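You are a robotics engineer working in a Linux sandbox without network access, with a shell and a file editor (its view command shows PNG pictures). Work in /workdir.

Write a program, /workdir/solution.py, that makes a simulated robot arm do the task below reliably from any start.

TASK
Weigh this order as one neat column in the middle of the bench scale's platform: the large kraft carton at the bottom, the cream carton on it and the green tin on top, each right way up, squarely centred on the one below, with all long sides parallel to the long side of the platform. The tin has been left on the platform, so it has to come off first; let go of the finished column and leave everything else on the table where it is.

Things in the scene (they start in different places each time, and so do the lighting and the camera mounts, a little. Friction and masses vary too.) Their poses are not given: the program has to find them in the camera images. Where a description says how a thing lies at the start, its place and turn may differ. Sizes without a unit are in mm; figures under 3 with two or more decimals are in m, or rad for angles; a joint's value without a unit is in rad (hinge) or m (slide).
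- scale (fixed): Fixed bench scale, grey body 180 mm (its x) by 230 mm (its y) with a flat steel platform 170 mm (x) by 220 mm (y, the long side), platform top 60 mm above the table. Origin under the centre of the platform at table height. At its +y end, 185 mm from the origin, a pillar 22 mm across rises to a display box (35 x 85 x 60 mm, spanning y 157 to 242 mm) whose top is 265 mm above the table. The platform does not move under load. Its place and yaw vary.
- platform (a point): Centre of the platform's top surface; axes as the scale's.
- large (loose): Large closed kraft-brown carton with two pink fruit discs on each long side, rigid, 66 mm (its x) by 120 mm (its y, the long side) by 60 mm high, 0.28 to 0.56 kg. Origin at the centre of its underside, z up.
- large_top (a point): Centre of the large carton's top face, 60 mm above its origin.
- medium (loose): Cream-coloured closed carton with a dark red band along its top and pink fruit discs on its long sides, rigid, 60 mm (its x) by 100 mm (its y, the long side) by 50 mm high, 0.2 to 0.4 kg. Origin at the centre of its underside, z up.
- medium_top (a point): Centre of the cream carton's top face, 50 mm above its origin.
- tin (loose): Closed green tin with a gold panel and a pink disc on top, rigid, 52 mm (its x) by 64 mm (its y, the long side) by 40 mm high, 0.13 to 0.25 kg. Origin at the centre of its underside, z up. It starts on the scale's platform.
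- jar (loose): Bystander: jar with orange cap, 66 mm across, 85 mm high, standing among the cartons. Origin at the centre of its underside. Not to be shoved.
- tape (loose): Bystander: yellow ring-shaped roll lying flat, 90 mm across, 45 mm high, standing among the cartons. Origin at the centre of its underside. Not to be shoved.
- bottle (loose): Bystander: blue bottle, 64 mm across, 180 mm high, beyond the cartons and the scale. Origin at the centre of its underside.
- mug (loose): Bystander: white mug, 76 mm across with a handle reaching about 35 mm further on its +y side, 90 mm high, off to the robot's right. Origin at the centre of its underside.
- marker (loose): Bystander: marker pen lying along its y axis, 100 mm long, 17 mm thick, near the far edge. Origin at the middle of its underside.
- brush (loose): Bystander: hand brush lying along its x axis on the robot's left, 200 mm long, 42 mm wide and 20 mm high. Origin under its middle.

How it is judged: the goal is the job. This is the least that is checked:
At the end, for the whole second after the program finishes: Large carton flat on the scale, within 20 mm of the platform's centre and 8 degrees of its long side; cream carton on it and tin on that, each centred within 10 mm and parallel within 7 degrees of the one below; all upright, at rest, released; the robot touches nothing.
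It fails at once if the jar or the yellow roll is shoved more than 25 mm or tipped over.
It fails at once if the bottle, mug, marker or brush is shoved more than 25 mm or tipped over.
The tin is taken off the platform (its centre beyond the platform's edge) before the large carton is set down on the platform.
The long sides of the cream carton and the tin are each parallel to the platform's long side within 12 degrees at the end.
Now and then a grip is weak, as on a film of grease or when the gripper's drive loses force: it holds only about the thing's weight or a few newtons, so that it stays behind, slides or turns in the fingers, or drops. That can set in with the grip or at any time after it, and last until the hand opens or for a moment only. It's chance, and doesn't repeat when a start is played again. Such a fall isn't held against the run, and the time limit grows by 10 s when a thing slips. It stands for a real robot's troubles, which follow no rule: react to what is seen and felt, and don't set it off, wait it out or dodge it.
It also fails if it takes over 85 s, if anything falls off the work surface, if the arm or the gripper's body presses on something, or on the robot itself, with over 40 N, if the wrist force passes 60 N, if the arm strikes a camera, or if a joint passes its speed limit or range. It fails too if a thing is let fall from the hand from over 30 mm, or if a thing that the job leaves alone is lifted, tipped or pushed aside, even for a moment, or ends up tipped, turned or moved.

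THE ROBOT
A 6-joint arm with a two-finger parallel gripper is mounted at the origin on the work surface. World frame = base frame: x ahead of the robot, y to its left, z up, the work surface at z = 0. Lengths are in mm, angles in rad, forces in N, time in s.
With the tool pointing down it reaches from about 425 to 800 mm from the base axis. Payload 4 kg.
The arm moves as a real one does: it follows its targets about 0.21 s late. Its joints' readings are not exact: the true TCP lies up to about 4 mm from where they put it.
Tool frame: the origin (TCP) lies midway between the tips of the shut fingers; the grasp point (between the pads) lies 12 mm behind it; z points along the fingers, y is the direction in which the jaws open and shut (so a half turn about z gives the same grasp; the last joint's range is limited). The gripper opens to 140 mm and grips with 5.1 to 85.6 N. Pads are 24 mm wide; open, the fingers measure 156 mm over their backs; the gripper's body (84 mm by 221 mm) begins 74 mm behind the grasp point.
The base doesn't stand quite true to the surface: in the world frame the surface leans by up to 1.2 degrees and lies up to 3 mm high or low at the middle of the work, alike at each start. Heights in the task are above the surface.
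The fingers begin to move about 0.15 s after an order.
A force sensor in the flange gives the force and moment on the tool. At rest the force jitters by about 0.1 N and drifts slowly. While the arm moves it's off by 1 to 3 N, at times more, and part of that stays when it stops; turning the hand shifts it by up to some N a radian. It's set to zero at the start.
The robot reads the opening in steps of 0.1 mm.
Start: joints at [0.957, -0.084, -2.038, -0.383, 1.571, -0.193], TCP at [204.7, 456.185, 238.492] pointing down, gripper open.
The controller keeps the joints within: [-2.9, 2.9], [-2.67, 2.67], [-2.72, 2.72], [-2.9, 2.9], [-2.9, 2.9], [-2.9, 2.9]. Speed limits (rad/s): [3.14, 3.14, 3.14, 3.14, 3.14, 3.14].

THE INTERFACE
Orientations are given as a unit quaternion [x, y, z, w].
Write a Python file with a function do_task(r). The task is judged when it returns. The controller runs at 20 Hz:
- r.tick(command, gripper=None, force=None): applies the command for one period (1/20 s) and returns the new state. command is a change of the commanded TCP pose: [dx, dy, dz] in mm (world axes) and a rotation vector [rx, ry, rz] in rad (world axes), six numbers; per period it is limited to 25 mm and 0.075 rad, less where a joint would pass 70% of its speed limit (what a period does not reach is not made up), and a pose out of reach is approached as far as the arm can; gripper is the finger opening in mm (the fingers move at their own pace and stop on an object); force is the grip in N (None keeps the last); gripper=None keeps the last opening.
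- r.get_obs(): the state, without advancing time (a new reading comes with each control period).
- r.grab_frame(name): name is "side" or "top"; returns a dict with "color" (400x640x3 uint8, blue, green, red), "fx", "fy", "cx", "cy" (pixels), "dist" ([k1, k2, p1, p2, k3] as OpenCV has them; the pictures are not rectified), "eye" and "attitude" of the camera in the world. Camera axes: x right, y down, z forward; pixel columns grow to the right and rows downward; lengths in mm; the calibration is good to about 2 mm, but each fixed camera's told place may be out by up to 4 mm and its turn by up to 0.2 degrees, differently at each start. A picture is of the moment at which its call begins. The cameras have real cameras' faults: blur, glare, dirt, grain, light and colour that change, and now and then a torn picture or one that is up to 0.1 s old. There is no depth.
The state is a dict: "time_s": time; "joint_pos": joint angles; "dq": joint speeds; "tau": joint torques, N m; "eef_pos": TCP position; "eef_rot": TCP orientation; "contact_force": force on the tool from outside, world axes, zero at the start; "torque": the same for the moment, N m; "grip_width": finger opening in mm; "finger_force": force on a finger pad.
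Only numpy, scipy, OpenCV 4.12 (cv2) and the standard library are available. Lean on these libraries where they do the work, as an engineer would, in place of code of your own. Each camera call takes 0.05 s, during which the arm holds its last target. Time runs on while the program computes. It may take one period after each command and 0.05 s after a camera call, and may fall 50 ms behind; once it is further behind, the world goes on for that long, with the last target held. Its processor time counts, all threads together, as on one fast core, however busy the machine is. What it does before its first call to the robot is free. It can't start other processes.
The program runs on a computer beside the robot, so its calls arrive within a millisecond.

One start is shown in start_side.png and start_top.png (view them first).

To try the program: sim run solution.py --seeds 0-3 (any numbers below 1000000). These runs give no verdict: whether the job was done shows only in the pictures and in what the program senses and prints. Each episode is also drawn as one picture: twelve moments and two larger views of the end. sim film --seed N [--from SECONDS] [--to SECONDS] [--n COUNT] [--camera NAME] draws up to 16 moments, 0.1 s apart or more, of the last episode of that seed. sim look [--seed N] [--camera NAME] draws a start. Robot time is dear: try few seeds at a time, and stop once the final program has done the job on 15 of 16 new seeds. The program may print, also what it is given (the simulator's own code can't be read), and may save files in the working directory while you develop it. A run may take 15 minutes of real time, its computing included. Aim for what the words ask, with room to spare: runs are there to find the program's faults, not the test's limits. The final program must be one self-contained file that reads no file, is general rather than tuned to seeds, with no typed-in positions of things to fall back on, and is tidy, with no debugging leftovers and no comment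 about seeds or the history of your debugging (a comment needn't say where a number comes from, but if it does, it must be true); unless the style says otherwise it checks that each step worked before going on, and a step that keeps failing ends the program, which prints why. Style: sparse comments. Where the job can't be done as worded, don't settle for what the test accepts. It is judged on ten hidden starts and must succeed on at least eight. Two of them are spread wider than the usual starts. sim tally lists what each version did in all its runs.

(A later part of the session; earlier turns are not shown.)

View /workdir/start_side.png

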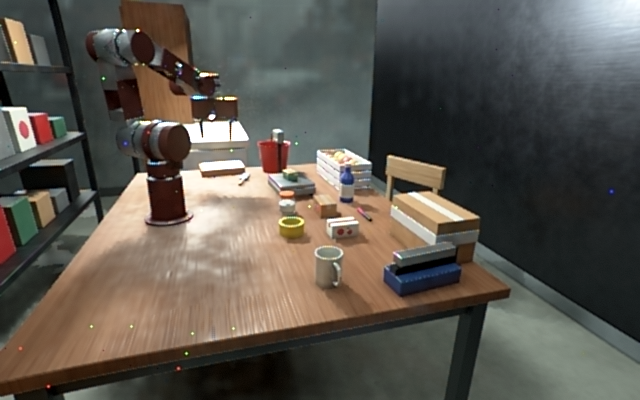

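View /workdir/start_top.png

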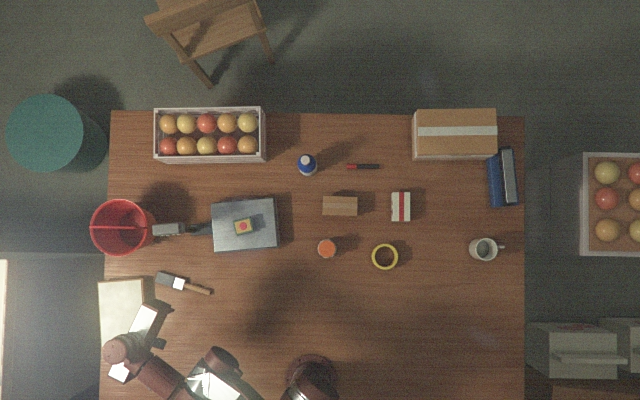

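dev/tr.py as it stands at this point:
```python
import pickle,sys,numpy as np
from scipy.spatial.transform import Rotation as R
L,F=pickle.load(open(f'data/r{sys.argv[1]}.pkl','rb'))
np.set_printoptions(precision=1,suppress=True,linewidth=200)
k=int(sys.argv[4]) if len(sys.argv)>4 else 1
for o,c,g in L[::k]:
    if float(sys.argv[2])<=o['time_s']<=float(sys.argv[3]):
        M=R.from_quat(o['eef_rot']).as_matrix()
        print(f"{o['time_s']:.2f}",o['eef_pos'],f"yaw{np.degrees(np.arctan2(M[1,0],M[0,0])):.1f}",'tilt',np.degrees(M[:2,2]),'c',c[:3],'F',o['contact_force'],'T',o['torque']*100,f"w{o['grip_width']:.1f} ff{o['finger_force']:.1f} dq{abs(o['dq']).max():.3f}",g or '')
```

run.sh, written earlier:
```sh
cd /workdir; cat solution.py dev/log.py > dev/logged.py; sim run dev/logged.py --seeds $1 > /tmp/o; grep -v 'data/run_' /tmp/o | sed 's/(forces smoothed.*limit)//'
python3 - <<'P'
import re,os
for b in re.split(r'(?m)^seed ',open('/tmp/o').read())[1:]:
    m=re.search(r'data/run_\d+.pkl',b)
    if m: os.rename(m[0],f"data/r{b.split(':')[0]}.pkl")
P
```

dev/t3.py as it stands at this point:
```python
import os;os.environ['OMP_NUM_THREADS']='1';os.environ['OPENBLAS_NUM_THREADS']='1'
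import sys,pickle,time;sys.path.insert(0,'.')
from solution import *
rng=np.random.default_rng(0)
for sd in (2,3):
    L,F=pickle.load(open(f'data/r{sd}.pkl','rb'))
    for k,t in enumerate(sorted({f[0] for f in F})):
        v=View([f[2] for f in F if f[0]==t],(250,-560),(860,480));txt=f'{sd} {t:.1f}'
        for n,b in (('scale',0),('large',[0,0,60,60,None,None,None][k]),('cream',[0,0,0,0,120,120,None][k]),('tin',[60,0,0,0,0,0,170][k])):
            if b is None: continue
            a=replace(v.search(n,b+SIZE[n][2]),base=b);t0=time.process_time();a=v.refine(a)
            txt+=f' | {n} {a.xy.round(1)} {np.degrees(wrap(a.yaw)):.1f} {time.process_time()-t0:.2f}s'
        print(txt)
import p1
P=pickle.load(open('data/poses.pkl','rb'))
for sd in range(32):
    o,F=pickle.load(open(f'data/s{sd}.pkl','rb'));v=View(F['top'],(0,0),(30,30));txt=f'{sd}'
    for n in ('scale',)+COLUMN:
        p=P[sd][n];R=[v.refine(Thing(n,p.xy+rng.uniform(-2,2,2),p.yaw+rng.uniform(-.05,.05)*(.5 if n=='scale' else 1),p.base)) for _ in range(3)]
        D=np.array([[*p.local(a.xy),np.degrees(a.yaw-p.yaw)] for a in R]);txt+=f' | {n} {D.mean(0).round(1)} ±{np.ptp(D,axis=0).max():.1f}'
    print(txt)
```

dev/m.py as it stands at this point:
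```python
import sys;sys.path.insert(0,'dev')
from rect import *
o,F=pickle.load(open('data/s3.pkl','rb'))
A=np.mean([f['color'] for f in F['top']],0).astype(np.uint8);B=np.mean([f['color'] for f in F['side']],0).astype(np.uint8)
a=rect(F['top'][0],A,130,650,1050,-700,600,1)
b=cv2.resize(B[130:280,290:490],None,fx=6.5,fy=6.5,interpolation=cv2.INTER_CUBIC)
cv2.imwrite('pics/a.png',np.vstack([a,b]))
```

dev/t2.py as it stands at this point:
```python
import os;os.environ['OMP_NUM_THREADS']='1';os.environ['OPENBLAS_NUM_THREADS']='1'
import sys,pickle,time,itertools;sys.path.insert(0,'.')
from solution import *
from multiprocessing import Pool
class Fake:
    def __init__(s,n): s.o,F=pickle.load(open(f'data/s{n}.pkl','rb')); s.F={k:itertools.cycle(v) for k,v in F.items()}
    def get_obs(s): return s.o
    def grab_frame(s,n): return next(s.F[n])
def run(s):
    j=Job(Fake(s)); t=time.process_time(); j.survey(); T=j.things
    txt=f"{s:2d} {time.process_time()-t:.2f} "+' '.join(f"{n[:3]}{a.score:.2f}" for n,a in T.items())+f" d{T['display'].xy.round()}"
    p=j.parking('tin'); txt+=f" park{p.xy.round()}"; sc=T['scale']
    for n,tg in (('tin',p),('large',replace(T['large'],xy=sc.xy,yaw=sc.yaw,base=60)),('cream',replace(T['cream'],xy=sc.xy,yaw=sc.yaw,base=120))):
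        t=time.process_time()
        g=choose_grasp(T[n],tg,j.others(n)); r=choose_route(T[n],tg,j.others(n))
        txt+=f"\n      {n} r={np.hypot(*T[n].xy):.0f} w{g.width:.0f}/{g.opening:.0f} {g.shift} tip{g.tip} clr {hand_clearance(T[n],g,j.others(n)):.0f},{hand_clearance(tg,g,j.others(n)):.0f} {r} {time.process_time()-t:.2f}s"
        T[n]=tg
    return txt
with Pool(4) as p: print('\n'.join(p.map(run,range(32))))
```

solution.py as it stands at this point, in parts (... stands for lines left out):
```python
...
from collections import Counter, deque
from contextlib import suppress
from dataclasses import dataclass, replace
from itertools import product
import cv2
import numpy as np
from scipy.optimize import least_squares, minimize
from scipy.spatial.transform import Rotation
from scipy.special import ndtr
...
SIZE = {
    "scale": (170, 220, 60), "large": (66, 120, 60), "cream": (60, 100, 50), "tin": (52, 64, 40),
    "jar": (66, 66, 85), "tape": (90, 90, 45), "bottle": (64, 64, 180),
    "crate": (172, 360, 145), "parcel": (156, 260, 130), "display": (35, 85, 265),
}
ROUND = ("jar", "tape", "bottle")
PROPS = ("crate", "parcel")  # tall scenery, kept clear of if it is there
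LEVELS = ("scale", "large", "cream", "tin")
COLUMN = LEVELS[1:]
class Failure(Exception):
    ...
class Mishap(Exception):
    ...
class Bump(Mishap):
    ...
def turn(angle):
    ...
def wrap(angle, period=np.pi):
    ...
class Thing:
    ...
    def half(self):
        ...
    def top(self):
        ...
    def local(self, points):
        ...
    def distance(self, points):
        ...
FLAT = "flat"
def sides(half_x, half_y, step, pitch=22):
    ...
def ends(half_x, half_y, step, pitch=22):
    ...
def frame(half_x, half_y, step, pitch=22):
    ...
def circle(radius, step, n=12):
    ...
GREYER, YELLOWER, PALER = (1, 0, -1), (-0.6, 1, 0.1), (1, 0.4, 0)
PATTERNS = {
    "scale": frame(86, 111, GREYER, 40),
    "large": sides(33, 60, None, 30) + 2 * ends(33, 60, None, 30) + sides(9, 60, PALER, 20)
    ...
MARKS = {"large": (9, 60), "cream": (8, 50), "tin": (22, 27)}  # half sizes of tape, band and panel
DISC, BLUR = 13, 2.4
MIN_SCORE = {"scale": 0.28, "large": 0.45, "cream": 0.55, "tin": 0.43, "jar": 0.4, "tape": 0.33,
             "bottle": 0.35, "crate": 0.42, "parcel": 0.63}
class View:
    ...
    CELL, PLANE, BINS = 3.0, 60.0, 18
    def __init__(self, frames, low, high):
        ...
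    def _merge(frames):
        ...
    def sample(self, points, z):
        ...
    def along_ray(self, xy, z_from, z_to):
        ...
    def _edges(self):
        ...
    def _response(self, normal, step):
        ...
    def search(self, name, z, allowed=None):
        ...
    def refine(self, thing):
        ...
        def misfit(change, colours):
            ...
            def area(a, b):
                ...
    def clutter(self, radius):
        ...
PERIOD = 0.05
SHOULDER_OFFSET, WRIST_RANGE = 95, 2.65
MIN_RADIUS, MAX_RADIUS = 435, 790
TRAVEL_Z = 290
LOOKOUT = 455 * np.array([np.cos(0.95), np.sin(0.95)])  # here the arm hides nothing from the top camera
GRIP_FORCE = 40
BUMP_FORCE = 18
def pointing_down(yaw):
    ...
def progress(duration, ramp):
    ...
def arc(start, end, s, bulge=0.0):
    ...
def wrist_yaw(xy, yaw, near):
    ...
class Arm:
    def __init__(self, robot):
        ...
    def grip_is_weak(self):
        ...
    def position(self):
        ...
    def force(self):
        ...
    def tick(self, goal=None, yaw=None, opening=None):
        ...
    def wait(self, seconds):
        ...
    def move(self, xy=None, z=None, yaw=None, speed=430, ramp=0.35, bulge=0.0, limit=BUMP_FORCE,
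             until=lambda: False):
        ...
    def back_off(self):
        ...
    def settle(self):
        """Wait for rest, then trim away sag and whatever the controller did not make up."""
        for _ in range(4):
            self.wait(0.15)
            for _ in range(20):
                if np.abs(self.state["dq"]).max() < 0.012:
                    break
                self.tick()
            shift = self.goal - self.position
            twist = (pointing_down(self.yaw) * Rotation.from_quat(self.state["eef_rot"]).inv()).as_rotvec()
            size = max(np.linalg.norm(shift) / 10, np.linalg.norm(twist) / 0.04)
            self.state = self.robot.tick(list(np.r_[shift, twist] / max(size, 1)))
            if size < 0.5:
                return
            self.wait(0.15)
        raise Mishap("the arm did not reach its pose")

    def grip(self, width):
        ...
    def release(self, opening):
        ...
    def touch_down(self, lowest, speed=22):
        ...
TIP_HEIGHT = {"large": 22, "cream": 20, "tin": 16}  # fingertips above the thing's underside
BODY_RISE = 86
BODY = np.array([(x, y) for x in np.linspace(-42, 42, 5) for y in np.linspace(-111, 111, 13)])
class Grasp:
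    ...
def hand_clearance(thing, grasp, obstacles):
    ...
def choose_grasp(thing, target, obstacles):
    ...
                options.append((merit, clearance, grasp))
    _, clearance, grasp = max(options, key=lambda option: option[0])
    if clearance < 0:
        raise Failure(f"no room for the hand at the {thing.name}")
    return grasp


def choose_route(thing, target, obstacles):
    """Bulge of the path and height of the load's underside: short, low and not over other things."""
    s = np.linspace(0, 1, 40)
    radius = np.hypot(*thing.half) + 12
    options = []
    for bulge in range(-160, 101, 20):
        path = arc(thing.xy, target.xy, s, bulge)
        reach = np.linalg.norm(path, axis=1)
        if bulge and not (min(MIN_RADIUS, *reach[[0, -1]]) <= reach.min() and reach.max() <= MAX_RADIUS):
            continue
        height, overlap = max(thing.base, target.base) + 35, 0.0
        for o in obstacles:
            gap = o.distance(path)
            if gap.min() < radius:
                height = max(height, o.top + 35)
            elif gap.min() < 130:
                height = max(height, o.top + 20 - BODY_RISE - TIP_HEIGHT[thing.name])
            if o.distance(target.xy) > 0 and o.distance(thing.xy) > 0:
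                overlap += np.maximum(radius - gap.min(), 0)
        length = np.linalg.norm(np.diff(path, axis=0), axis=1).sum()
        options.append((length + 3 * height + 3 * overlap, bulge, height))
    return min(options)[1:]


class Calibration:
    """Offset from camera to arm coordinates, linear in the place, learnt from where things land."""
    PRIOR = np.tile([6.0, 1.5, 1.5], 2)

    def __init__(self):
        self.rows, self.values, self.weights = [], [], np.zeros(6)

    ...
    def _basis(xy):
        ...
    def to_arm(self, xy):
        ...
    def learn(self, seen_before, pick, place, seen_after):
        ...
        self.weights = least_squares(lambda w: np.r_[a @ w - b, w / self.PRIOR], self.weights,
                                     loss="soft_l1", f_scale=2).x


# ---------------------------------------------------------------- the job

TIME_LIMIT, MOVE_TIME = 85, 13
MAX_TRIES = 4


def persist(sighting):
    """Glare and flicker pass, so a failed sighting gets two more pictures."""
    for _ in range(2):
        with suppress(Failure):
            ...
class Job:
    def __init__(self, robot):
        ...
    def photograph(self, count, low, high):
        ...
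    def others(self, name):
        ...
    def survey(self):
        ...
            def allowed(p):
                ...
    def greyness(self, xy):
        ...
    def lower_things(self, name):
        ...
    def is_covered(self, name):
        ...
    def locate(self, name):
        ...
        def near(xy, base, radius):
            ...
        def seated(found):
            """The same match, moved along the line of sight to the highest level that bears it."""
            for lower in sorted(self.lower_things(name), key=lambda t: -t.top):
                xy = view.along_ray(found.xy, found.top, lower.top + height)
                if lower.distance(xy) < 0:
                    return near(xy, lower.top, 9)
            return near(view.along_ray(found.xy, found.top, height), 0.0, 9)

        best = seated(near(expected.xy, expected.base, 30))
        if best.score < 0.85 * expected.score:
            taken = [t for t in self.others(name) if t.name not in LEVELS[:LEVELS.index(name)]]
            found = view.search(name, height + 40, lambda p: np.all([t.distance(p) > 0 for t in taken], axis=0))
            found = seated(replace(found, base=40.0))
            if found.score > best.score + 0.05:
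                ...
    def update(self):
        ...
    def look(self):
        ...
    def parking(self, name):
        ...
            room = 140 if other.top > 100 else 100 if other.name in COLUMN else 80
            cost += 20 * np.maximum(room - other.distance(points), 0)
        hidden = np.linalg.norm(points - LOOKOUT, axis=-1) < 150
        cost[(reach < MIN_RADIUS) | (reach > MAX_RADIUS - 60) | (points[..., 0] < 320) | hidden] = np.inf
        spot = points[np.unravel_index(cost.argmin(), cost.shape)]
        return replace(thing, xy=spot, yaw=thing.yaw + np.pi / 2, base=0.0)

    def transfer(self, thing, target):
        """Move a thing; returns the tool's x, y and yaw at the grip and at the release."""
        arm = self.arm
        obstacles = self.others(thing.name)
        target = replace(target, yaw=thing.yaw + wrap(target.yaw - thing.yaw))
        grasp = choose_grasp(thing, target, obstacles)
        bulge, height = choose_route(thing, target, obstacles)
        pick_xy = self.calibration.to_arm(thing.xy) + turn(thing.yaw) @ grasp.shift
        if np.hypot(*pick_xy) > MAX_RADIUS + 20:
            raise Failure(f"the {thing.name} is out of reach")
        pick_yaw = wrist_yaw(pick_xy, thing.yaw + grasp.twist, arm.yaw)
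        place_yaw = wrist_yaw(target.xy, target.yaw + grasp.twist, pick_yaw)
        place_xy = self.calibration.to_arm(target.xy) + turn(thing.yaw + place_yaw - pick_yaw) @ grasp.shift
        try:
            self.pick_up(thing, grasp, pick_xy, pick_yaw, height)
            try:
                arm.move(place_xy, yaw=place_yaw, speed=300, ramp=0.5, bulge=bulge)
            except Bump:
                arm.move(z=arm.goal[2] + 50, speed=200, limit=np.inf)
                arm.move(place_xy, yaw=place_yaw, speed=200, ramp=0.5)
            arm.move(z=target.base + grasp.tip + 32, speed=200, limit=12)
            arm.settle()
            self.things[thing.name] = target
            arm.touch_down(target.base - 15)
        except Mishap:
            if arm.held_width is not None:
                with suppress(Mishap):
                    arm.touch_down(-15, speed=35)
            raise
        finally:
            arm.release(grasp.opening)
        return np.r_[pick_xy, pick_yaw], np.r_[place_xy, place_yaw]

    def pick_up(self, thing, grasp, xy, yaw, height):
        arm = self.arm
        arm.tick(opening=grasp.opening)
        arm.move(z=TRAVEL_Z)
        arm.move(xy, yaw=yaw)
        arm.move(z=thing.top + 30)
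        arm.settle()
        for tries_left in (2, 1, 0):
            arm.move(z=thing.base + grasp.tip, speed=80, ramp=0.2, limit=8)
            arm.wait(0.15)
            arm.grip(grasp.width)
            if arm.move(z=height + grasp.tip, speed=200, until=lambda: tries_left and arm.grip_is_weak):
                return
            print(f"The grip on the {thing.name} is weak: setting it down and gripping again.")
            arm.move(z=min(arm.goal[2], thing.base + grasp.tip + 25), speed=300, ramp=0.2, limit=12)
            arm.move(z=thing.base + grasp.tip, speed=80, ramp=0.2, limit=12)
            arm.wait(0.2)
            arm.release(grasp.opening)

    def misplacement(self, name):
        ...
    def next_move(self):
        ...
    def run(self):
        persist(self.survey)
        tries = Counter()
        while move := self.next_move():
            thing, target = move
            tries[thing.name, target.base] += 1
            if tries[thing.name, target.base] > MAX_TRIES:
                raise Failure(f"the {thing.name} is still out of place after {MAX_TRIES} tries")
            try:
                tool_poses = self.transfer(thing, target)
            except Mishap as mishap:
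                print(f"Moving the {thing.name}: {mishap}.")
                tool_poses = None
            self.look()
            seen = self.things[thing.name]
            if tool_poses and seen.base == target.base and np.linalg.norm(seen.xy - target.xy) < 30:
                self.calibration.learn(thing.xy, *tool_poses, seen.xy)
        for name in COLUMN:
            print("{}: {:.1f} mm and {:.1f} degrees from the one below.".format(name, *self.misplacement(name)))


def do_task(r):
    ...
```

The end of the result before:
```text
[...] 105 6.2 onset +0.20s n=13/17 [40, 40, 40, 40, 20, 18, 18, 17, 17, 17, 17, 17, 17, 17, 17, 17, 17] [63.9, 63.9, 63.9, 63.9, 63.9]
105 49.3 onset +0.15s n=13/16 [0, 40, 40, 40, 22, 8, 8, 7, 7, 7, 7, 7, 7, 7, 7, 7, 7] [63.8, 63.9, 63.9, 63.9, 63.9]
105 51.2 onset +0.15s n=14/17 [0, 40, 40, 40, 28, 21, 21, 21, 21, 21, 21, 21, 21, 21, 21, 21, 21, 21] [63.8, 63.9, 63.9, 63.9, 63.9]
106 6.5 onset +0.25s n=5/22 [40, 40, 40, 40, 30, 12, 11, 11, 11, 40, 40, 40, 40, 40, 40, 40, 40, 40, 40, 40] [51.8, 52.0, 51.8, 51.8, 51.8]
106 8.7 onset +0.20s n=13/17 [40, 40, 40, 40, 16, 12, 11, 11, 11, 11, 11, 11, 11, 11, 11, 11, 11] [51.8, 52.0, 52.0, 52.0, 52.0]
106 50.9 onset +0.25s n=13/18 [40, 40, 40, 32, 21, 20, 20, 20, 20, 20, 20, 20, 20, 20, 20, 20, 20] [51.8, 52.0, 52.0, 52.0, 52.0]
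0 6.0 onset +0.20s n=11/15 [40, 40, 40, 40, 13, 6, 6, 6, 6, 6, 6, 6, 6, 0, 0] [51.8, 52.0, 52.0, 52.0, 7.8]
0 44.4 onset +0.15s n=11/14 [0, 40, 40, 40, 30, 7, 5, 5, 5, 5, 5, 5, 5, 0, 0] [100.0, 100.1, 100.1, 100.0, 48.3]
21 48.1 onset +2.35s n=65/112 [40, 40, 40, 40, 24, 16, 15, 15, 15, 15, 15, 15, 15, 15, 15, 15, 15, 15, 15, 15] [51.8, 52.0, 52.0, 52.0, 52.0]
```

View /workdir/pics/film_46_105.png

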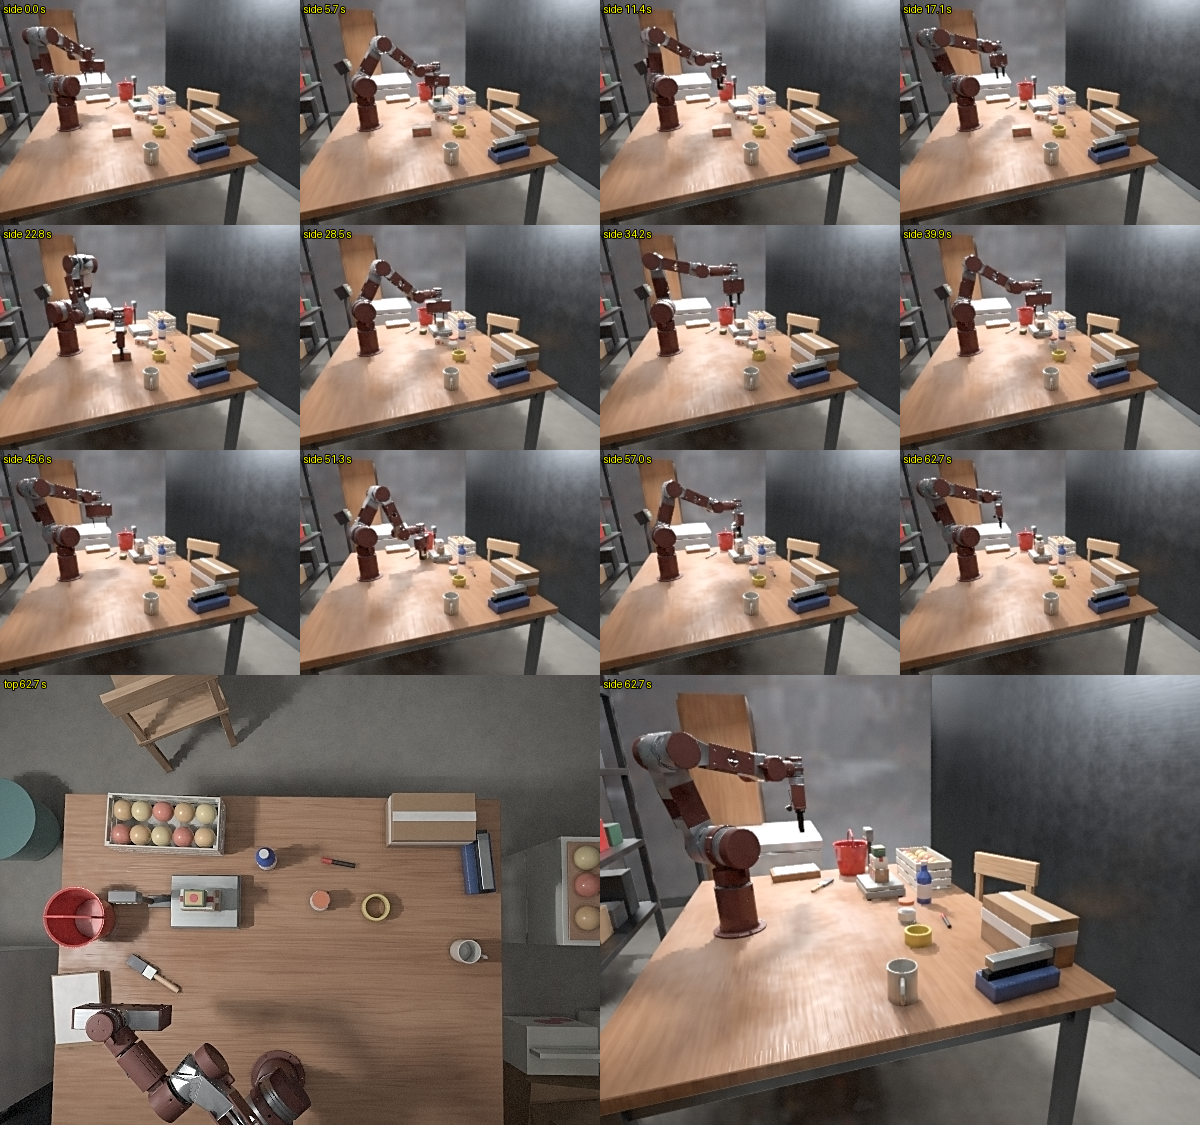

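```bash
cd /workdir; cat > dev/inj.py <<'E'

import random as _rd
_tick0=_R.tick
_tr0=Job.transfer
_S={'n':0,'t':None,'done':False}
_rd.seed(_tm.time_ns())
_WHICH=_rd.choice(WHICH); _FR=_rd.uniform(*FRAC)
def _tr(s,a,b):
    _S['n']+=1; _S['a']=a; _S['b']=b; _S['job']=s; return _tr0(s,a,b)
Job.transfer=_tr
def _tick(s,c,gripper=None,force=None):
    if _S['n']==_WHICH and not _S['done'] and _S['job'].arm.held_width and s.L:
        p=s.L[-1][0]['eef_pos']; a,b=_S['a'],_S['b']
        if _S['t'] is None and 1-np.linalg.norm(p[:2]-b.xy)/np.linalg.norm(a.xy-b.xy)>_FR:
            _S['t']=s.t; gripper=_S['job'].arm.held_width+3; print(f'   INJECT {s.t:.1f} {a.name} frac {_FR:.2f} at',p.round())
        elif _S['t'] is not None and s.t>_S['t']+0.2: gripper=0; _S['done']=True
    return _tick0(s,c,gripper,force)
_R.tick=_tick
E
sed 's#cat solution.py dev/log.py >#(cat solution.py dev/log.py; echo "$2"; cat dev/inj.py) >#' dev/run.sh > dev/runi.sh; bash dev/runi.sh 200-205 "WHICH=[1,2,3,3,4];FRAC=(0.15,0.9)"
```

```text
seed 200: ran (43.82 s, 2.62 s of it while the program computed)
  peaks : {'wrist_N': 13.19, 'joint_speed': 0.56}
  printed:
    0.0 tin(560.2,292.4,-1.8,b60,s0.52) -> tin(430.4,343.3,88.2,b0,s0.52) e=[0. 0.]
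       12.5 touch tip=16.9 w=51.816
       14.8 seen tin(426.0,344.0,88.8,b0,s0.63)
    14.8 large(399.6,-321.6,-37.6,b0,s0.66) -> large(577.3,226.7,-14.3,b60,s0.66) e=[ 3.2 -0.7]
       26.8 touch tip=30.3 w=65.824
       29.4 seen large(576.8,225.4,-14.2,b60,s0.62)
    29.4 cream(608.5,-8.8,60.8,b0,s0.76) -> cream(576.8,225.4,-14.2,b120,s0.76) e=[ 3.1 -1.1]
       INJECT 37.5 cream frac 0.86 at [581. 199. 174.]
    Moving the cream: it slipped out of the fingers.
    Stopped: the cream is not to be seen right way up.
seed 201: ran (43.64 s, 1.84 s of it while the program computed)
  peaks : {'wrist_N': 12.35, 'joint_speed': 0.7}
  printed:
    0.0 tin(621.4,226.3,12.4,b60,s0.65) -> tin(446.2,175.9,-77.6,b0,s0.65) e=[0. 0.]
       11.5 touch tip=15.3 w=51.816
       14.1 seen tin(443.9,179.9,-77.6,b0,s0.62)
    14.1 large(466.1,-39.6,10.6,b0,s0.69) -> large(610.3,224.7,4.4,b60,s0.69) e=[-1.6 -4.5]
       24.9 touch tip=26.9 w=65.824
       27.6 seen large(610.4,226.0,4.3,b60,s0.65)
    27.6 cream(414.0,-279.4,-44.3,b0,s0.76) -> cream(610.4,226.0,4.3,b120,s0.76) e=[-2.  -3.3]
       INJECT 37.3 cream frac 0.80 at [580. 134. 173.]
    Moving the cream: it slipped out of the fingers.
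    Stopped: the cream is not to be seen right way up.
seed 202: ran (15.98 s, 2.08 s of it while the program computed)
  peaks : {'wrist_N': 3.54, 'joint_speed': 0.63}
  printed:
    0.0 tin(539.9,243.6,61.2,b60,s0.62) -> tin(387.3,216.7,-28.8,b0,s0.62) e=[0. 0.]
        Grasp(twist=1.5707963267948966, width=np.float64(52.0), opening=np.float64(92.0), shift=array([ 0., -6.]), tip=16)
    The grip on the tin is weak: setting it down and gripping again.
       INJECT 10.5 tin frac 0.16 at [514. 233. 198.]
    Moving the tin: it slipped out of the fingers.
    Stopped: the tin is not to be seen right way up.
seed 203: ran (76.29 s, 2.24 s of it while the program computed)
  peaks : {'wrist_N': 12.26, 'joint_speed': 0.57}
  printed:
    0.0 tin(625.6,269.0,70.7,b60,s0.55) -> tin(433.1,272.8,-19.3,b0,s0.55) e=[0. 0.]
        Grasp(twist=0.0, width=np.float64(64.0), opening=np.float64(104.0), shift=array([0., 0.]), tip=16)
       INJECT 8.4 tin frac 0.69 at [485. 268. 199.]
    Moving the tin: it slipped out of the fingers.
       11.1 seen tin(471.4,286.0,-77.1,b0,s0.60)
    11.1 large(406.8,-142.6,89.2,b0,s0.69) -> large(591.1,218.1,-11.8,b60,s0.69) e=[0. 0.]
       22.3 touch tip=27.6 w=65.96000000000001
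       25.0 seen large(589.6,228.6,-11.4,b60,s0.60)
    25.0 large(589.6,228.6,-11.4,b60,s0.60) -> large(591.1,218.1,-11.8,b60,s0.60) e=[ 2.3 -7.3]
       33.3 touch tip=21.4 w=65.824
       36.0 seen large(591.9,218.5,-11.7,b60,s0.61)
    36.0 cream(493.1,-296.9,58.5,b0,s0.73) -> cream(591.9,218.5,-11.7,b120,s0.73) e=[ 2.7 -7.1]
       48.0 touch tip=28.9 w=59.839999999999996
       50.6 seen cream(593.2,223.4,-11.4,b120,s0.74)
    50.6 cream(593.2,223.4,-11.4,b120,s0.74) -> cream(591.9,218.5,-11.7,b120,s0.74) e=[  1.1 -10.3]
       58.6 touch tip=19.4 w=59.839999999999996
       61.2 seen cream(592.0,218.8,-11.5,b120,s0.74)
    61.2 tin(471.4,285.9,-77.1,b0,s0.59) -> tin(592.0,218.8,-11.5,b170,s0.59) e=[  1.3 -10.5]
        Grasp(twist=1.5707963267948966, width=np.float64(52.0), opening=np.float64(92.0), shift=array([0., 6.]), tip=16)
       72.0 touch tip=14.4 w=51.952
       74.5 seen tin(592.4,220.3,-10.5,b170,s0.59)
    large: 0.9 mm and 0.1 degrees from the one below.
    cream: 0.3 mm and 0.1 degrees from the one below.
    tin: 1.6 mm and 1.0 degrees from the one below.
seed 204: ran (46.33 s, 2.38 s of it while the program computed)
  peaks : {'wrist_N': 14.93, 'joint_speed': 0.57}
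  printed:
    0.0 tin(541.1,214.7,-53.2,b60,s0.63) -> tin(406.4,239.2,36.8,b0,s0.63) e=[0. 0.]
       11.2 touch tip=16.0 w=51.816
       13.5 seen tin(409.0,238.4,37.4,b0,s0.61)
    13.5 large(435.1,-286.9,-80.6,b0,s0.67) -> large(574.7,235.5,-12.5,b60,s0.67) e=[-3.1  1.8]
       INJECT 22.2 large frac 0.42 at [502. -59. 141.]
    Moving the large: it slipped out of the fingers.
       25.5 seen large(463.5,41.2,1.2,b0,s0.45)
    25.5 large(463.5,41.2,1.2,b0,s0.45) -> large(574.7,235.5,-12.5,b60,s0.45) e=[-3.2  1.9]
    Moving the large: the fingers shut to 0 mm, not 66 mm.
       34.2 seen large(465.9,40.7,-0.3,b0,s0.45)
    34.2 large(465.9,40.7,-0.3,b0,s0.45) -> large(574.7,235.5,-12.5,b60,s0.45) e=[-3.2  1.9]
    Moving the large: the fingers shut to 0 mm, not 66 mm.
    Stopped: the large is not to be seen right way up.
seed 205: ran (22.37 s, 1.68 s of it while the program computed)
  peaks : {'wrist_N': 3.15, 'joint_speed': 0.45}
  printed:
    0.0 tin(563.7,159.8,75.0,b60,s0.67) -> tin(439.6,235.5,-15.0,b0,s0.67) e=[0. 0.]
    Moving the tin: it slipped out of the fingers.
       10.3 seen tin(554.2,173.2,58.4,b60,s0.66)
    10.3 tin(554.2,173.2,58.4,b60,s0.66) -> tin(439.6,234.4,-31.6,b0,s0.66) e=[0. 0.]
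       INJECT 16.7 tin frac 0.43 at [505. 204. 110.]
    Moving the tin: it slipped out of the fingers.
    Stopped: the tin is not to be seen right way up.
seed 200 drawn, picture: /workdir/pics/film_52_200.png
seed 201 drawn, picture: /workdir/pics/film_52_201.png
seed 202 drawn, picture: /workdir/pics/film_52_202.png
seed 203 drawn, picture: /workdir/pics/film_52_203.png
seed 204 drawn, picture: /workdir/pics/film_52_204.png
seed 205 drawn, picture: /workdir/pics/film_52_205.png
6 run
```

```bash
cd /workdir; cat > dev/last.py <<'E'
import sys,pickle;sys.path.insert(0,'.')
from solution import *
T=[]
for sd in sys.argv[1:]:
    L,F=pickle.load(open(f'data/r{sd}.pkl','rb'))
    F=[f for f in F if f[1]=='top']
    v=View([f[2] for f in F[-8:]],(0,0),(30,30))
    P=np.stack(np.meshgrid(np.arange(780,300,-1.),np.arange(440,-210,-1.),indexing='ij'),-1)
    im=v.sample(P,60).clip(0,255).astype(np.uint8);cv2.putText(im,sd,(3,20),0,.7,(255,255,255),2);T.append(im)
while len(T)%3:T.append(T[0]*0)
cv2.imwrite('pics/a.png',np.vstack([np.hstack(T[i:i+3]) for i in range(0,len(T),3)]))
E
python3 dev/last.py 200 201 202 203 204 205; python3 dev/tr.py 205 5.8 7.5 | cut -c1-150
```

View /workdir/pics/a.png

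```text
5.81 [563.4 159.5  92.5] yaw-15.1 tilt [-0.1 -0. ] c [ 0.   0.  -3.4] F [-1.4 -1.   0.4] T [-1.8  3.1  4.9] w91.9 ff0.0 dq0.245 
5.86 [563.4 159.5  88.5] yaw-15.1 tilt [-0.1 -0. ] c [ 0.  0. -2.] F [-0.9 -1.   0.4] T [-0.5  2.4  5.6] w91.9 ff0.0 dq0.236 
5.91 [563.3 159.5  84.6] yaw-15.1 tilt [-0.1 -0. ] c [ 0.   0.  -0.6] F [-0.7 -1.   1.1] T [-0.8  2.9  4.5] w91.9 ff0.0 dq0.211 
5.96 [563.  159.5  81.1] yaw-15.1 tilt [-0.2 -0. ] c [0. 0. 0.] F [-1.8 -1.5  0.2] T [-1.6  2.   6.4] w91.9 ff0.0 dq0.163 
6.01 [562.8 159.4  78.4] yaw-15.1 tilt [-0.2 -0. ] c [0. 0. 0.] F [-1.8 -0.7  0.4] T [-1.6  3.   5.6] w91.9 ff0.0 dq0.118 
6.06 [562.8 159.5  76.9] yaw-15.1 tilt [-0.2 -0. ] c [0. 0. 0.] F [-2.  -1.1  0.3] T [-1.   4.6  5.2] w91.9 ff0.0 dq0.083 
6.11 [563.1 159.5  76.2] yaw-15.1 tilt [-0.1 -0. ] c [0. 0. 0.] F [-1.7 -1.   0.4] T [0.2 3.7 5.5] w91.9 ff0.0 dq0.055 
6.16 [563.4 159.5  76. ] yaw-15.1 tilt [-0.1 -0. ] c [0. 0. 0.] F [-1.2 -1.   0.6] T [-0.4  1.6  5.3] w91.9 ff0.0 dq0.037 
6.21 [563.6 159.6  75.9] yaw-15.1 tilt [-0. -0.] c [0. 0. 0.] F [-1.5 -1.1  0.6] T [-1.5  2.6  5.2] w91.9 ff0.0 dq0.019 
6.26 [563.6 159.6  75.8] yaw-15.1 tilt [-0.  0.] c [0. 0. 0.] F [-1.7 -0.6  0.5] T [-1.2  2.1  5.1] w87.2 ff0.0 dq0.009 
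6.31 [563.6 159.6  75.6] yaw-15.1 tilt [-0.  0.] c [0. 0. 0.] F [-1.8 -0.9  0.4] T [-1.2  2.3  4.7] w78.2 ff0.0 dq0.007 
6.36 [563.5 159.5  75.5] yaw-15.1 tilt [-0.  0.] c [0. 0. 0.] F [-1.8 -0.9  0.5] T [-1.9  1.7  5.8] w67.9 ff0.0 dq0.005 
6.41 [563.5 159.5  75.4] yaw-15.1 tilt [-0.  0.] c [0. 0. 0.] F [-2.2 -0.5  0.7] T [2.4 3.9 5.9] w57.0 ff0.0 dq0.055 
6.46 [563.5 159.6  75.4] yaw-15.1 tilt [-0.  0.] c [0. 0. 0.] F [-2.1 -0.3  0.4] T [3.7 3.4 4.6] w51.8 ff39.9 dq0.019 
6.51 [563.5 159.6  75.4] yaw-15.1 tilt [-0.  0.] c [0. 0. 0.] F [-2. -1.  1.] T [-1.2  9.9  6.3] w51.8 ff39.9 dq0.013 
6.56 [563.6 159.6  75.3] yaw-15.1 tilt [-0.  0.] c [0. 0. 0.] F [-1.8 -1.   1.2] T [5.2 7.9 5.7] w51.8 ff39.9 dq0.003 
6.61 [563.6 159.6  75.4] yaw-15.1 tilt [-0.  0.] c [0.  0.  0.2] F [-2.2 -1.3  1.2] T [-1.1  8.8  6.7] w51.8 ff39.9 dq0.003 
6.66 [563.6 159.6  75.3] yaw-15.1 tilt [-0.  0.] c [0.  0.  1.5] F [-2.1 -0.8  1.8] T [ 3.6 13.   6.8] w51.8 ff39.9 dq0.001 
6.71 [563.6 159.6  75.3] yaw-15.1 tilt [-0.  0.] c [0.  0.  3.6] F [-2.  -1.3  1.4] T [0.9 4.6 5.9] w51.8 ff39.9 dq0.003 
6.76 [563.5 159.6  75.4] yaw-15.1 tilt [-0.1  0. ] c [0.  0.  5.7] F [-0.5 -0.8  0.4] T [  7.2 -15.1   5.1] w51.8 ff39.9 dq0.062 
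6.81 [562.4 159.3  75.5] yaw-15.1 tilt [-0.2 -0. ] c [0.  0.  6.9] F [-1.2 -1.2 -1.5] T [-4.1 -3.   5.5] w51.8 ff39.9 dq0.168 
6.86 [560.9 159.2  76.7] yaw-15.1 tilt [-0.5 -0. ] c [0.  0.  6.9] F [-1.8 -0.6 -2.8] T [-2.4  7.1  5.1] w51.8 ff39.9 dq0.237 
6.91 [560.5 159.3  80.4] yaw-15.1 tilt [-0.5 -0. ] c [0.  0.  5.5] F [-2.9 -0.8 -3.2] T [-2.   7.2  5.6] w51.8 ff39.9 dq0.277 
6.96 [561.6 159.3  86.7] yaw-15.1 tilt [-0.4 -0. ] c [0.  0.  3.4] F [-1.8 -1.5 -2.5] T [-3.3  2.5  5.1] w51.8 ff39.9 dq0.293 
7.01 [563.  159.5  93.8] yaw-15.1 tilt [-0.1 -0. ] c [0.  0.  1.3] F [-1.3 -1.5 -0.8] T [-3.2 -2.7  4.8] w51.8 ff39.9 dq0.290 
7.06 [563.9 159.7  99.7] yaw-15.1 tilt [0. 0.] c [0.  0.  0.1] F [-2.6 -0.5 -0.3] T [-0.9 -0.5  6.2] w51.8 ff39.9 dq0.260 
7.11 [564.1 159.7 104. ] yaw-15.1 tilt [0.1 0. ] c [-0.  0.  0.] F [-1.5 -1.8 -0.3] T [-2.1  1.9  5.7] w51.8 ff39.9 dq0.197 
7.16 [564.  159.6 106.5] yaw-15.1 tilt [0.1 0. ] c [-0.3  0.2  0. ] F [-1.5 -1.3 -0.7] T [-3.1  1.5  6.8] w51.8 ff39.9 dq0.137 
7.21 [563.6 159.6 107.7] yaw-15.1 tilt [0. 0.] c [-0.7  0.6  0. ] F [-1.9 -0.9 -1.2] T [-1.9  1.4  5.1] w51.8 ff39.9 dq0.089 
7.26 [563.1 159.5 108.2] yaw-15.2 tilt [-0.1  0. ] c [-1.4  1.1  0. ] F [-2.2 -0.4 -1.6] T [-1.5  1.2  5.7] w51.8 ff39.9 dq0.071 
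7.31 [562.7 159.5 108.5] yaw-15.5 tilt [-0.1 -0. ] c [-2.2  1.7  0. ] F [-1.6 -0.9 -1.9] T [-5.8  2.1  5.6] w51.8 ff39.9 dq0.149 
7.36 [562.5 159.7 109.1] yaw-16.0 tilt [-0.1 -0. ] c [-3.   2.4  0. ] F [-1.4 -1.2 -1.7] T [-8.7 -3.8  6. ] w52.0 ff17.0 dq0.276 
7.41 [561.6 160.6 109.6] yaw-16.9 tilt [-0.1 -0. ] c [-3.7  2.9  0. ] F [-0.9 -1.6 -1.2] T [-7.  -5.   5.1] w52.0 ff9.5 dq0.427 
7.46 [559.7 162.  109.6] yaw-18.3 tilt [-0.1 -0. ] c [-4.4  3.4  0. ] F [-0.7 -1.9 -0.1] T [-5.1 -3.1  7.5] w52.0 ff8.9 dq0.609
```

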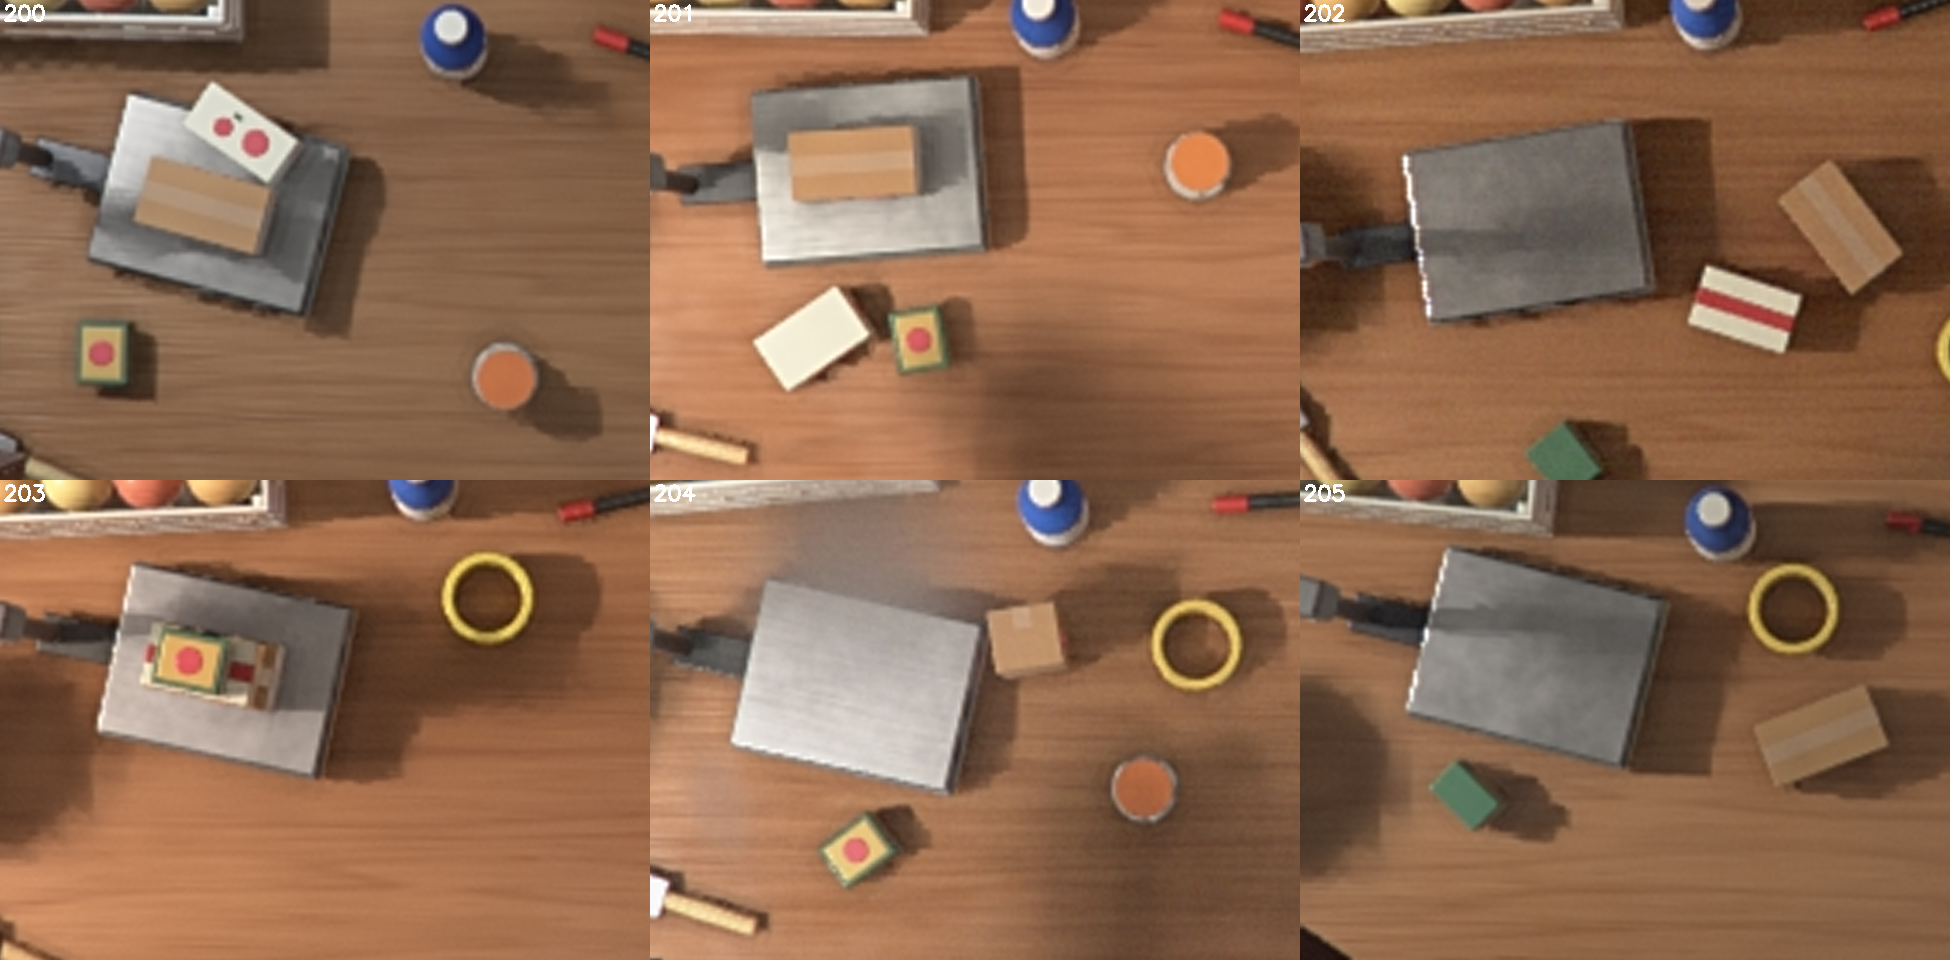

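```bash
cd /workdir; python3 - <<'E'
import pickle,numpy as np
L=sum([pickle.load(open(f'data/r{s}.pkl','rb'))[0] for s in (4,103,105,107,0)],[])
q=np.array([l[0]['joint_pos'] for l in L]);p=np.array([l[0]['eef_pos'] for l in L])
a=np.c_[q[:,1],q[:,1]-q[:,2],q[:,1]-q[:,2]+q[:,3]]
rho=p[:,0]*np.cos(q[:,0])+p[:,1]*np.sin(q[:,0])
A=np.c_[np.sin(a[:,:2]),np.sin(a[:,2]),np.cos(a[:,2])];w=np.linalg.lstsq(A,rho)[0];print(w,np.std(A@w-rho))
B=np.c_[np.cos(a),np.ones(len(a))];v=np.linalg.lstsq(B,p[:,2])[0];print(v,np.std(B@v-p[:,2]))
print(q.min(0),q.max(0))
for z in(20,100,200,290):
  print(z,'rmax',np.hypot(95,w[2]+np.sqrt((w[0]+w[1])**2-(z-v[3])**2)),[(r,round(float(np.arccos(((np.sqrt(r*r-95**2)-w[2])**2+(z-v[3])**2-w[0]**2-w[1]**2)/2/w[0]/w[1])),2)) for r in(300,350,380,410)])
E
```

```text
[315.51000009 312.82000029 227.05999973 260.4699329 ] 4.942687926024679e-07
[315.50973078 312.820543   226.89472089  41.08200607] 0.0025698145947849593
[-0.91038013 -0.40338946 -2.54013735 -1.42280467  1.56786377 -2.5759383 ] [ 0.95657169  0.90277266 -1.11616338 -0.0795322   1.57388153  2.64120338]
20 rmax 860.2975906920999 [(300, 2.95), (350, 2.78), (380, 2.68), (410, 2.58)]
100 rmax 857.8977304784959 [(300, 2.88), (350, 2.74), (380, 2.65), (410, 2.56)]
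200 rmax 840.3480938510729 [(300, 2.6), (350, 2.52), (380, 2.45), (410, 2.38)]
290 rmax 809.5747391029153 [(300, 2.3), (350, 2.25), (380, 2.2), (410, 2.14)]
```

```bash
cd /workdir; python3 - <<'E'
s=open('solution.py').read()
def rep(a,b):
    global s
    assert s.count(a)==1,(s.count(a),a); s=s.replace(a,b)
rep('def choose_route(thing, target, obstacles):','def choose_route(thing, target, grasp, obstacles):')
rep('''    radius = np.hypot(*thing.half) + 12
''','''    radius = np.hypot(*thing.half) + 18
    body = np.array([BODY @ turn(yaw + grasp.twist).T + turn(yaw) @ grasp.shift
                     for yaw in thing.yaw + s * (target.yaw - thing.yaw)])
''')
rep('''            elif gap.min() < 130:
                height = max(height, o.top + 20 - BODY_RISE - TIP_HEIGHT[thing.name])''','''            elif o.distance(path[:, None] + body).min() < 25:
                height = max(height, o.top + 20 - BODY_RISE - grasp.tip)''')
rep('''class Calibration:''','''def resting_place(thing, grasp, obstacles):
    """The thing set straight down, if bare table or bare platform is all there is under it."""
    scale = next(o for o in obstacles if o.name == "scale")
    radius = np.hypot(*thing.half)
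    on_scale = scale.distance(thing.xy) < 10 - radius
    around = [o for o in obstacles if not (on_scale and o is scale)]
    thing = replace(thing, base=scale.top if on_scale else 0.0)
    if all(o.distance(thing.xy) > radius + 15 for o in around) and hand_clearance(thing, grasp, around) > 15:
        return thing
    return None


class Calibration:''')
a=s.index('    def transfer(self'); b=s.index('    def pick_up')
s=s[:a]+'''    def transfer(self, thing, target):
        """Move a thing; returns the tool's x, y and yaw at the grip and at the release."""
        arm = self.arm
        obstacles = self.others(thing.name)
        grasp = choose_grasp(thing, target, obstacles)
        pick_xy = self.calibration.to_arm(thing.xy) + turn(thing.yaw) @ grasp.shift
        if not MIN_RADIUS - 45 < np.hypot(*pick_xy) < MAX_RADIUS + 15:
            raise Failure(f"the {thing.name} is out of reach")
        pick_yaw = wrist_yaw(pick_xy, thing.yaw + grasp.twist, arm.yaw)
        place_yaw = wrist_yaw(target.xy, target.yaw + grasp.twist, pick_yaw)
        target = replace(target, yaw=thing.yaw + place_yaw - pick_yaw)
        place_xy = self.calibration.to_arm(target.xy) + turn(target.yaw) @ grasp.shift
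        bulge, height = choose_route(thing, target, grasp, obstacles)

        def refuge():
            """Where to put the load down early because the grip is failing."""
            if not arm.grip_is_weak or np.linalg.norm(arm.goal[:2] - place_xy) < 50:
                return None
            here = replace(thing, xy=thing.xy + arm.goal[:2] - pick_xy, yaw=thing.yaw + arm.yaw - pick_yaw)
            return resting_place(here, grasp, obstacles)

        try:
            self.pick_up(thing, grasp, pick_xy, pick_yaw, height)
            try:
                if not arm.move(place_xy, yaw=place_yaw, speed=300, ramp=0.5, bulge=bulge, until=refuge):
                    print(f"The grip on the {thing.name} is failing: setting it down on the way.")
                    target = refuge()
            except Bump:
                arm.move(z=arm.goal[2] + 50, speed=200, limit=np.inf)
                arm.move(place_xy, yaw=place_yaw, speed=200, ramp=0.5)
            self.things[thing.name] = target
            arm.move(z=target.base + grasp.tip + 32, speed=200, limit=12)
            arm.settle()
            arm.touch_down(target.base - 15)
        except Mishap:
            if arm.held_width is not None:
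                with suppress(Mishap):
                    arm.touch_down(-15, speed=35)
            raise
        finally:
            arm.release(grasp.opening)
        return np.r_[pick_xy, pick_yaw], np.r_[arm.goal[:2], arm.yaw]

'''+s[b:]
rep('''            self.look()
            seen = self.things[thing.name]
            if tool_poses and seen.base == target.base and np.linalg.norm(seen.xy - target.xy) < 30:''','''            expected = self.things[thing.name]
            self.look()
            seen = self.things[thing.name]
            if tool_poses and seen.base == expected.base and np.linalg.norm(seen.xy - expected.xy) < 30:''')
rep('if found.score > best.score + 0.05:','if found.score > max(best.score, MIN_SCORE[name]) + 0.05:')
rep('''            size = max(np.linalg.norm(shift) / 10, np.linalg.norm(twist) / 0.04)''','''            size = max(np.linalg.norm(shift) / 15, np.linalg.norm(twist) / 0.05)''')
rep('if size < 0.5:','if size < 0.35:')
rep('''        for _ in range(4):
            self.wait(0.15)''','''        for _ in range(6):
            self.wait(0.15)''')
rep('MAX_TRIES = 4','MAX_TRIES = 5')
open('solution.py','w').write(s)
t=open('dev/t2.py').read().replace('r=choose_route(T[n],tg,j.others(n))','r=choose_route(T[n],replace(tg,yaw=T[n].yaw+wrap(tg.yaw-T[n].yaw)),g,j.others(n))')
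open('dev/t2.py','w').write(t)
i=open('dev/inj.py').read()
i=i.replace("gripper=_S['job'].arm.held_width+3;","").replace("elif _S['t'] is not None and s.t>_S['t']+0.2: gripper=0; _S['done']=True","if _S['t'] is not None: force=14")
open('dev/inj.py','w').write(i)
E
python3 dev/t2.py | grep -v park | awk '{print $1,$(NF-2),$(NF-1),$NF}' | paste - - -; bash dev/runi.sh 17 "WHICH=[3];FRAC=(0.15,0.3)"; bash dev/runi.sh 1 "WHICH=[1];FRAC=(0.05,0.1)"
```

```text
tin (-20, 95) 0.05s	large (-40, 95) 0.04s	cream (-120, 155) 0.05s
tin (-20, 95) 0.08s	large (40, 95) 0.04s	cream (100, 155) 0.04s
tin (0, 95) 0.05s	large (-20, 95) 0.04s	cream (20, 155) 0.05s
tin (0, 95) 0.07s	large (-20, 95) 0.06s	cream (-60, 155) 0.06s
tin (-20, 120) 0.07s	large (-60, 95) 0.06s	cream (-60, 155) 0.06s
tin (-20, 95) 0.05s	large (-60, 95) 0.04s	cream (-20, 155) 0.05s
tin (-20, 183.0) 0.05s	large (-20, 95) 0.04s	cream (-20, 155) 0.05s
tin (0, 95) 0.05s	large (-20, 95) 0.04s	cream (-40, 155) 0.05s
tin (-20, 95) 0.05s	large (-100, 120) 0.05s	cream (-40, 155) 0.05s
tin (0, 183.0) 0.08s	large (-20, 95) 0.05s	cream (-20, 155) 0.08s
tin (0, 95) 0.06s	large (-80, 95) 0.04s	cream (0, 155) 0.06s
tin (-20, 95) 0.05s	large (0, 95) 0.04s	cream (0, 155) 0.05s
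tin (0, 95) 0.07s	large (-40, 95) 0.05s	cream (-140, 155) 0.07s
tin (-20, 95) 0.05s	large (-20, 95) 0.05s	cream (-60, 155) 0.05s
tin (-20, 95) 0.05s	large (-60, 95) 0.04s	cream (-100, 155) 0.05s
tin (0, 183.0) 0.08s	large (0, 95) 0.06s	cream (-100, 155) 0.08s
tin (-20, 95) 0.05s	large (-60, 120) 0.04s	cream (-20, 155) 0.05s
tin (0, 95) 0.05s	large (-40, 95) 0.04s	cream (-40, 155) 0.05s
tin (-40, 95) 0.06s	large (-20, 95) 0.04s	cream (0, 155) 0.05s
tin (0, 95) 0.06s	large (-80, 95) 0.04s	cream (-20, 155) 0.05s
tin (0, 95) 0.07s	large (0, 95) 0.06s	cream (-20, 155) 0.06s
tin (0, 95) 0.06s	large (-60, 120) 0.04s	cream (-20, 155) 0.05s
tin (0, 95) 0.05s	large (20, 95) 0.04s	cream (-20, 155) 0.05s
tin (-20, 95) 0.05s	large (-20, 95) 0.04s	cream (-100, 155) 0.05s
tin (-20, 95) 0.05s	large (0, 95) 0.04s	cream (-20, 155) 0.05s
tin (-20, 95) 0.06s	large (40, 95) 0.04s	cream (40, 155) 0.05s
tin (-20, 95) 0.05s	large (-40, 95) 0.04s	cream (-60, 155) 0.05s
tin (0, 95) 0.09s	large (-80, 95) 0.06s	cream (-20, 155) 0.06s
tin (-20, 95) 0.05s	large (-80, 95) 0.04s	cream (-20, 155) 0.05s
tin (-20, 95) 0.07s	large (-40, 95) 0.06s	cream (-60, 155) 0.09s
tin (-20, 95) 0.06s	large (0, 95) 0.04s	cream (-120, 155) 0.05s
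tin (-20, 95) 0.05s	large (-60, 95) 0.04s	cream (-80, 155) 0.05s
seed 17: ran (56.66 s, 1.61 s of it while the program computed)
  peaks : {'wrist_N': 13.7, 'joint_speed': 0.59}
  printed:
    0.0 tin(564.0,226.1,-17.9,b60,s0.65) -> tin(420.7,207.0,72.1,b0,s0.65) e=[0. 0.]
       11.3 touch tip=15.5 w=51.816
       13.8 seen tin(409.2,216.5,72.8,b0,s0.61)
    13.8 large(328.0,-319.8,8.4,b0,s0.70) -> large(587.4,205.7,-6.0,b60,s0.70) e=[ 5.6 -7.3]
       25.6 touch tip=34.1 w=65.824
       28.3 seen large(588.7,206.8,-5.7,b60,s0.65)
    28.3 cream(404.2,-105.1,-35.7,b0,s0.78) -> cream(588.7,206.8,-5.7,b120,s0.78) e=[ 4.9 -7.1]
       INJECT 36.1 cream frac 0.29 at [466. -14. 173.]
       39.3 touch tip=27.3 w=59.839999999999996
       41.9 seen cream(589.1,208.4,-5.4,b120,s0.76)
    41.9 tin(409.2,216.6,72.8,b0,s0.60) -> tin(589.1,208.4,-5.4,b170,s0.60) e=[ 5.3 -7.7]
       52.4 touch tip=16.1 w=51.816
       54.9 seen tin(589.8,207.2,-5.3,b170,s0.60)
    large: 1.7 mm and 0.4 degrees from the one below.
    cream: 1.7 mm and 0.2 degrees from the one below.
    tin: 1.4 mm and 0.1 degrees from the one below.
seed 17 drawn, picture: /workdir/pics/film_53_17.png
1 run
seed 1: ran (70.59 s, 1.69 s of it while the program computed)
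  peaks : {'wrist_N': 11.75, 'joint_speed': 0.6}
  printed:
    0.0 tin(540.3,285.1,-6.9,b60,s0.67) -> tin(574.1,55.3,83.1,b0,s0.67) e=[0. 0.]
       INJECT 6.8 tin frac 0.08 at [541. 265. 110.]
    The grip on the tin is failing: setting it down on the way.
       9.4 touch tip=14.8 w=52.088
       12.0 seen tin(535.6,220.6,-28.4,b60,s0.66)
    12.0 tin(535.6,220.6,-28.4,b60,s0.66) -> tin(564.8,51.1,61.6,b0,s0.66) e=[ 8.7 -1. ]
    The grip on the tin is weak: setting it down and gripping again.
       24.1 touch tip=12.6 w=51.816
       27.2 seen tin(561.7,66.2,62.0,b0,s0.60)
    27.2 large(565.4,-188.2,47.4,b0,s0.66) -> large(568.5,256.4,20.6,b60,s0.66) e=[ 1.9 -9.6]
       38.3 touch tip=29.1 w=65.824
       40.9 seen large(569.9,256.2,20.6,b60,s0.63)
    40.9 cream(343.8,-232.3,-79.8,b0,s0.75) -> cream(569.9,256.2,20.6,b120,s0.75) e=[ 2.4 -9.7]
       52.8 touch tip=28.3 w=59.976
       55.3 seen cream(569.6,257.5,20.5,b120,s0.75)
    55.3 tin(561.7,66.2,62.1,b0,s0.60) -> tin(569.6,257.5,20.5,b170,s0.60) e=[  2.1 -10.4]
        Grasp(twist=0.0, width=np.float64(64.0), opening=np.float64(104.0), shift=array([0., 0.]), tip=16)
       66.5 touch tip=19.4 w=63.92
       68.8 seen tin(568.3,258.5,19.4,b170,s0.62)
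    large: 1.5 mm and 0.0 degrees from the one below.
    cream: 1.4 mm and 0.1 degrees from the one below.
    tin: 1.6 mm and 1.1 degrees from the one below.
seed 1 drawn, picture: /workdir/pics/film_54_1.png
1 run
```

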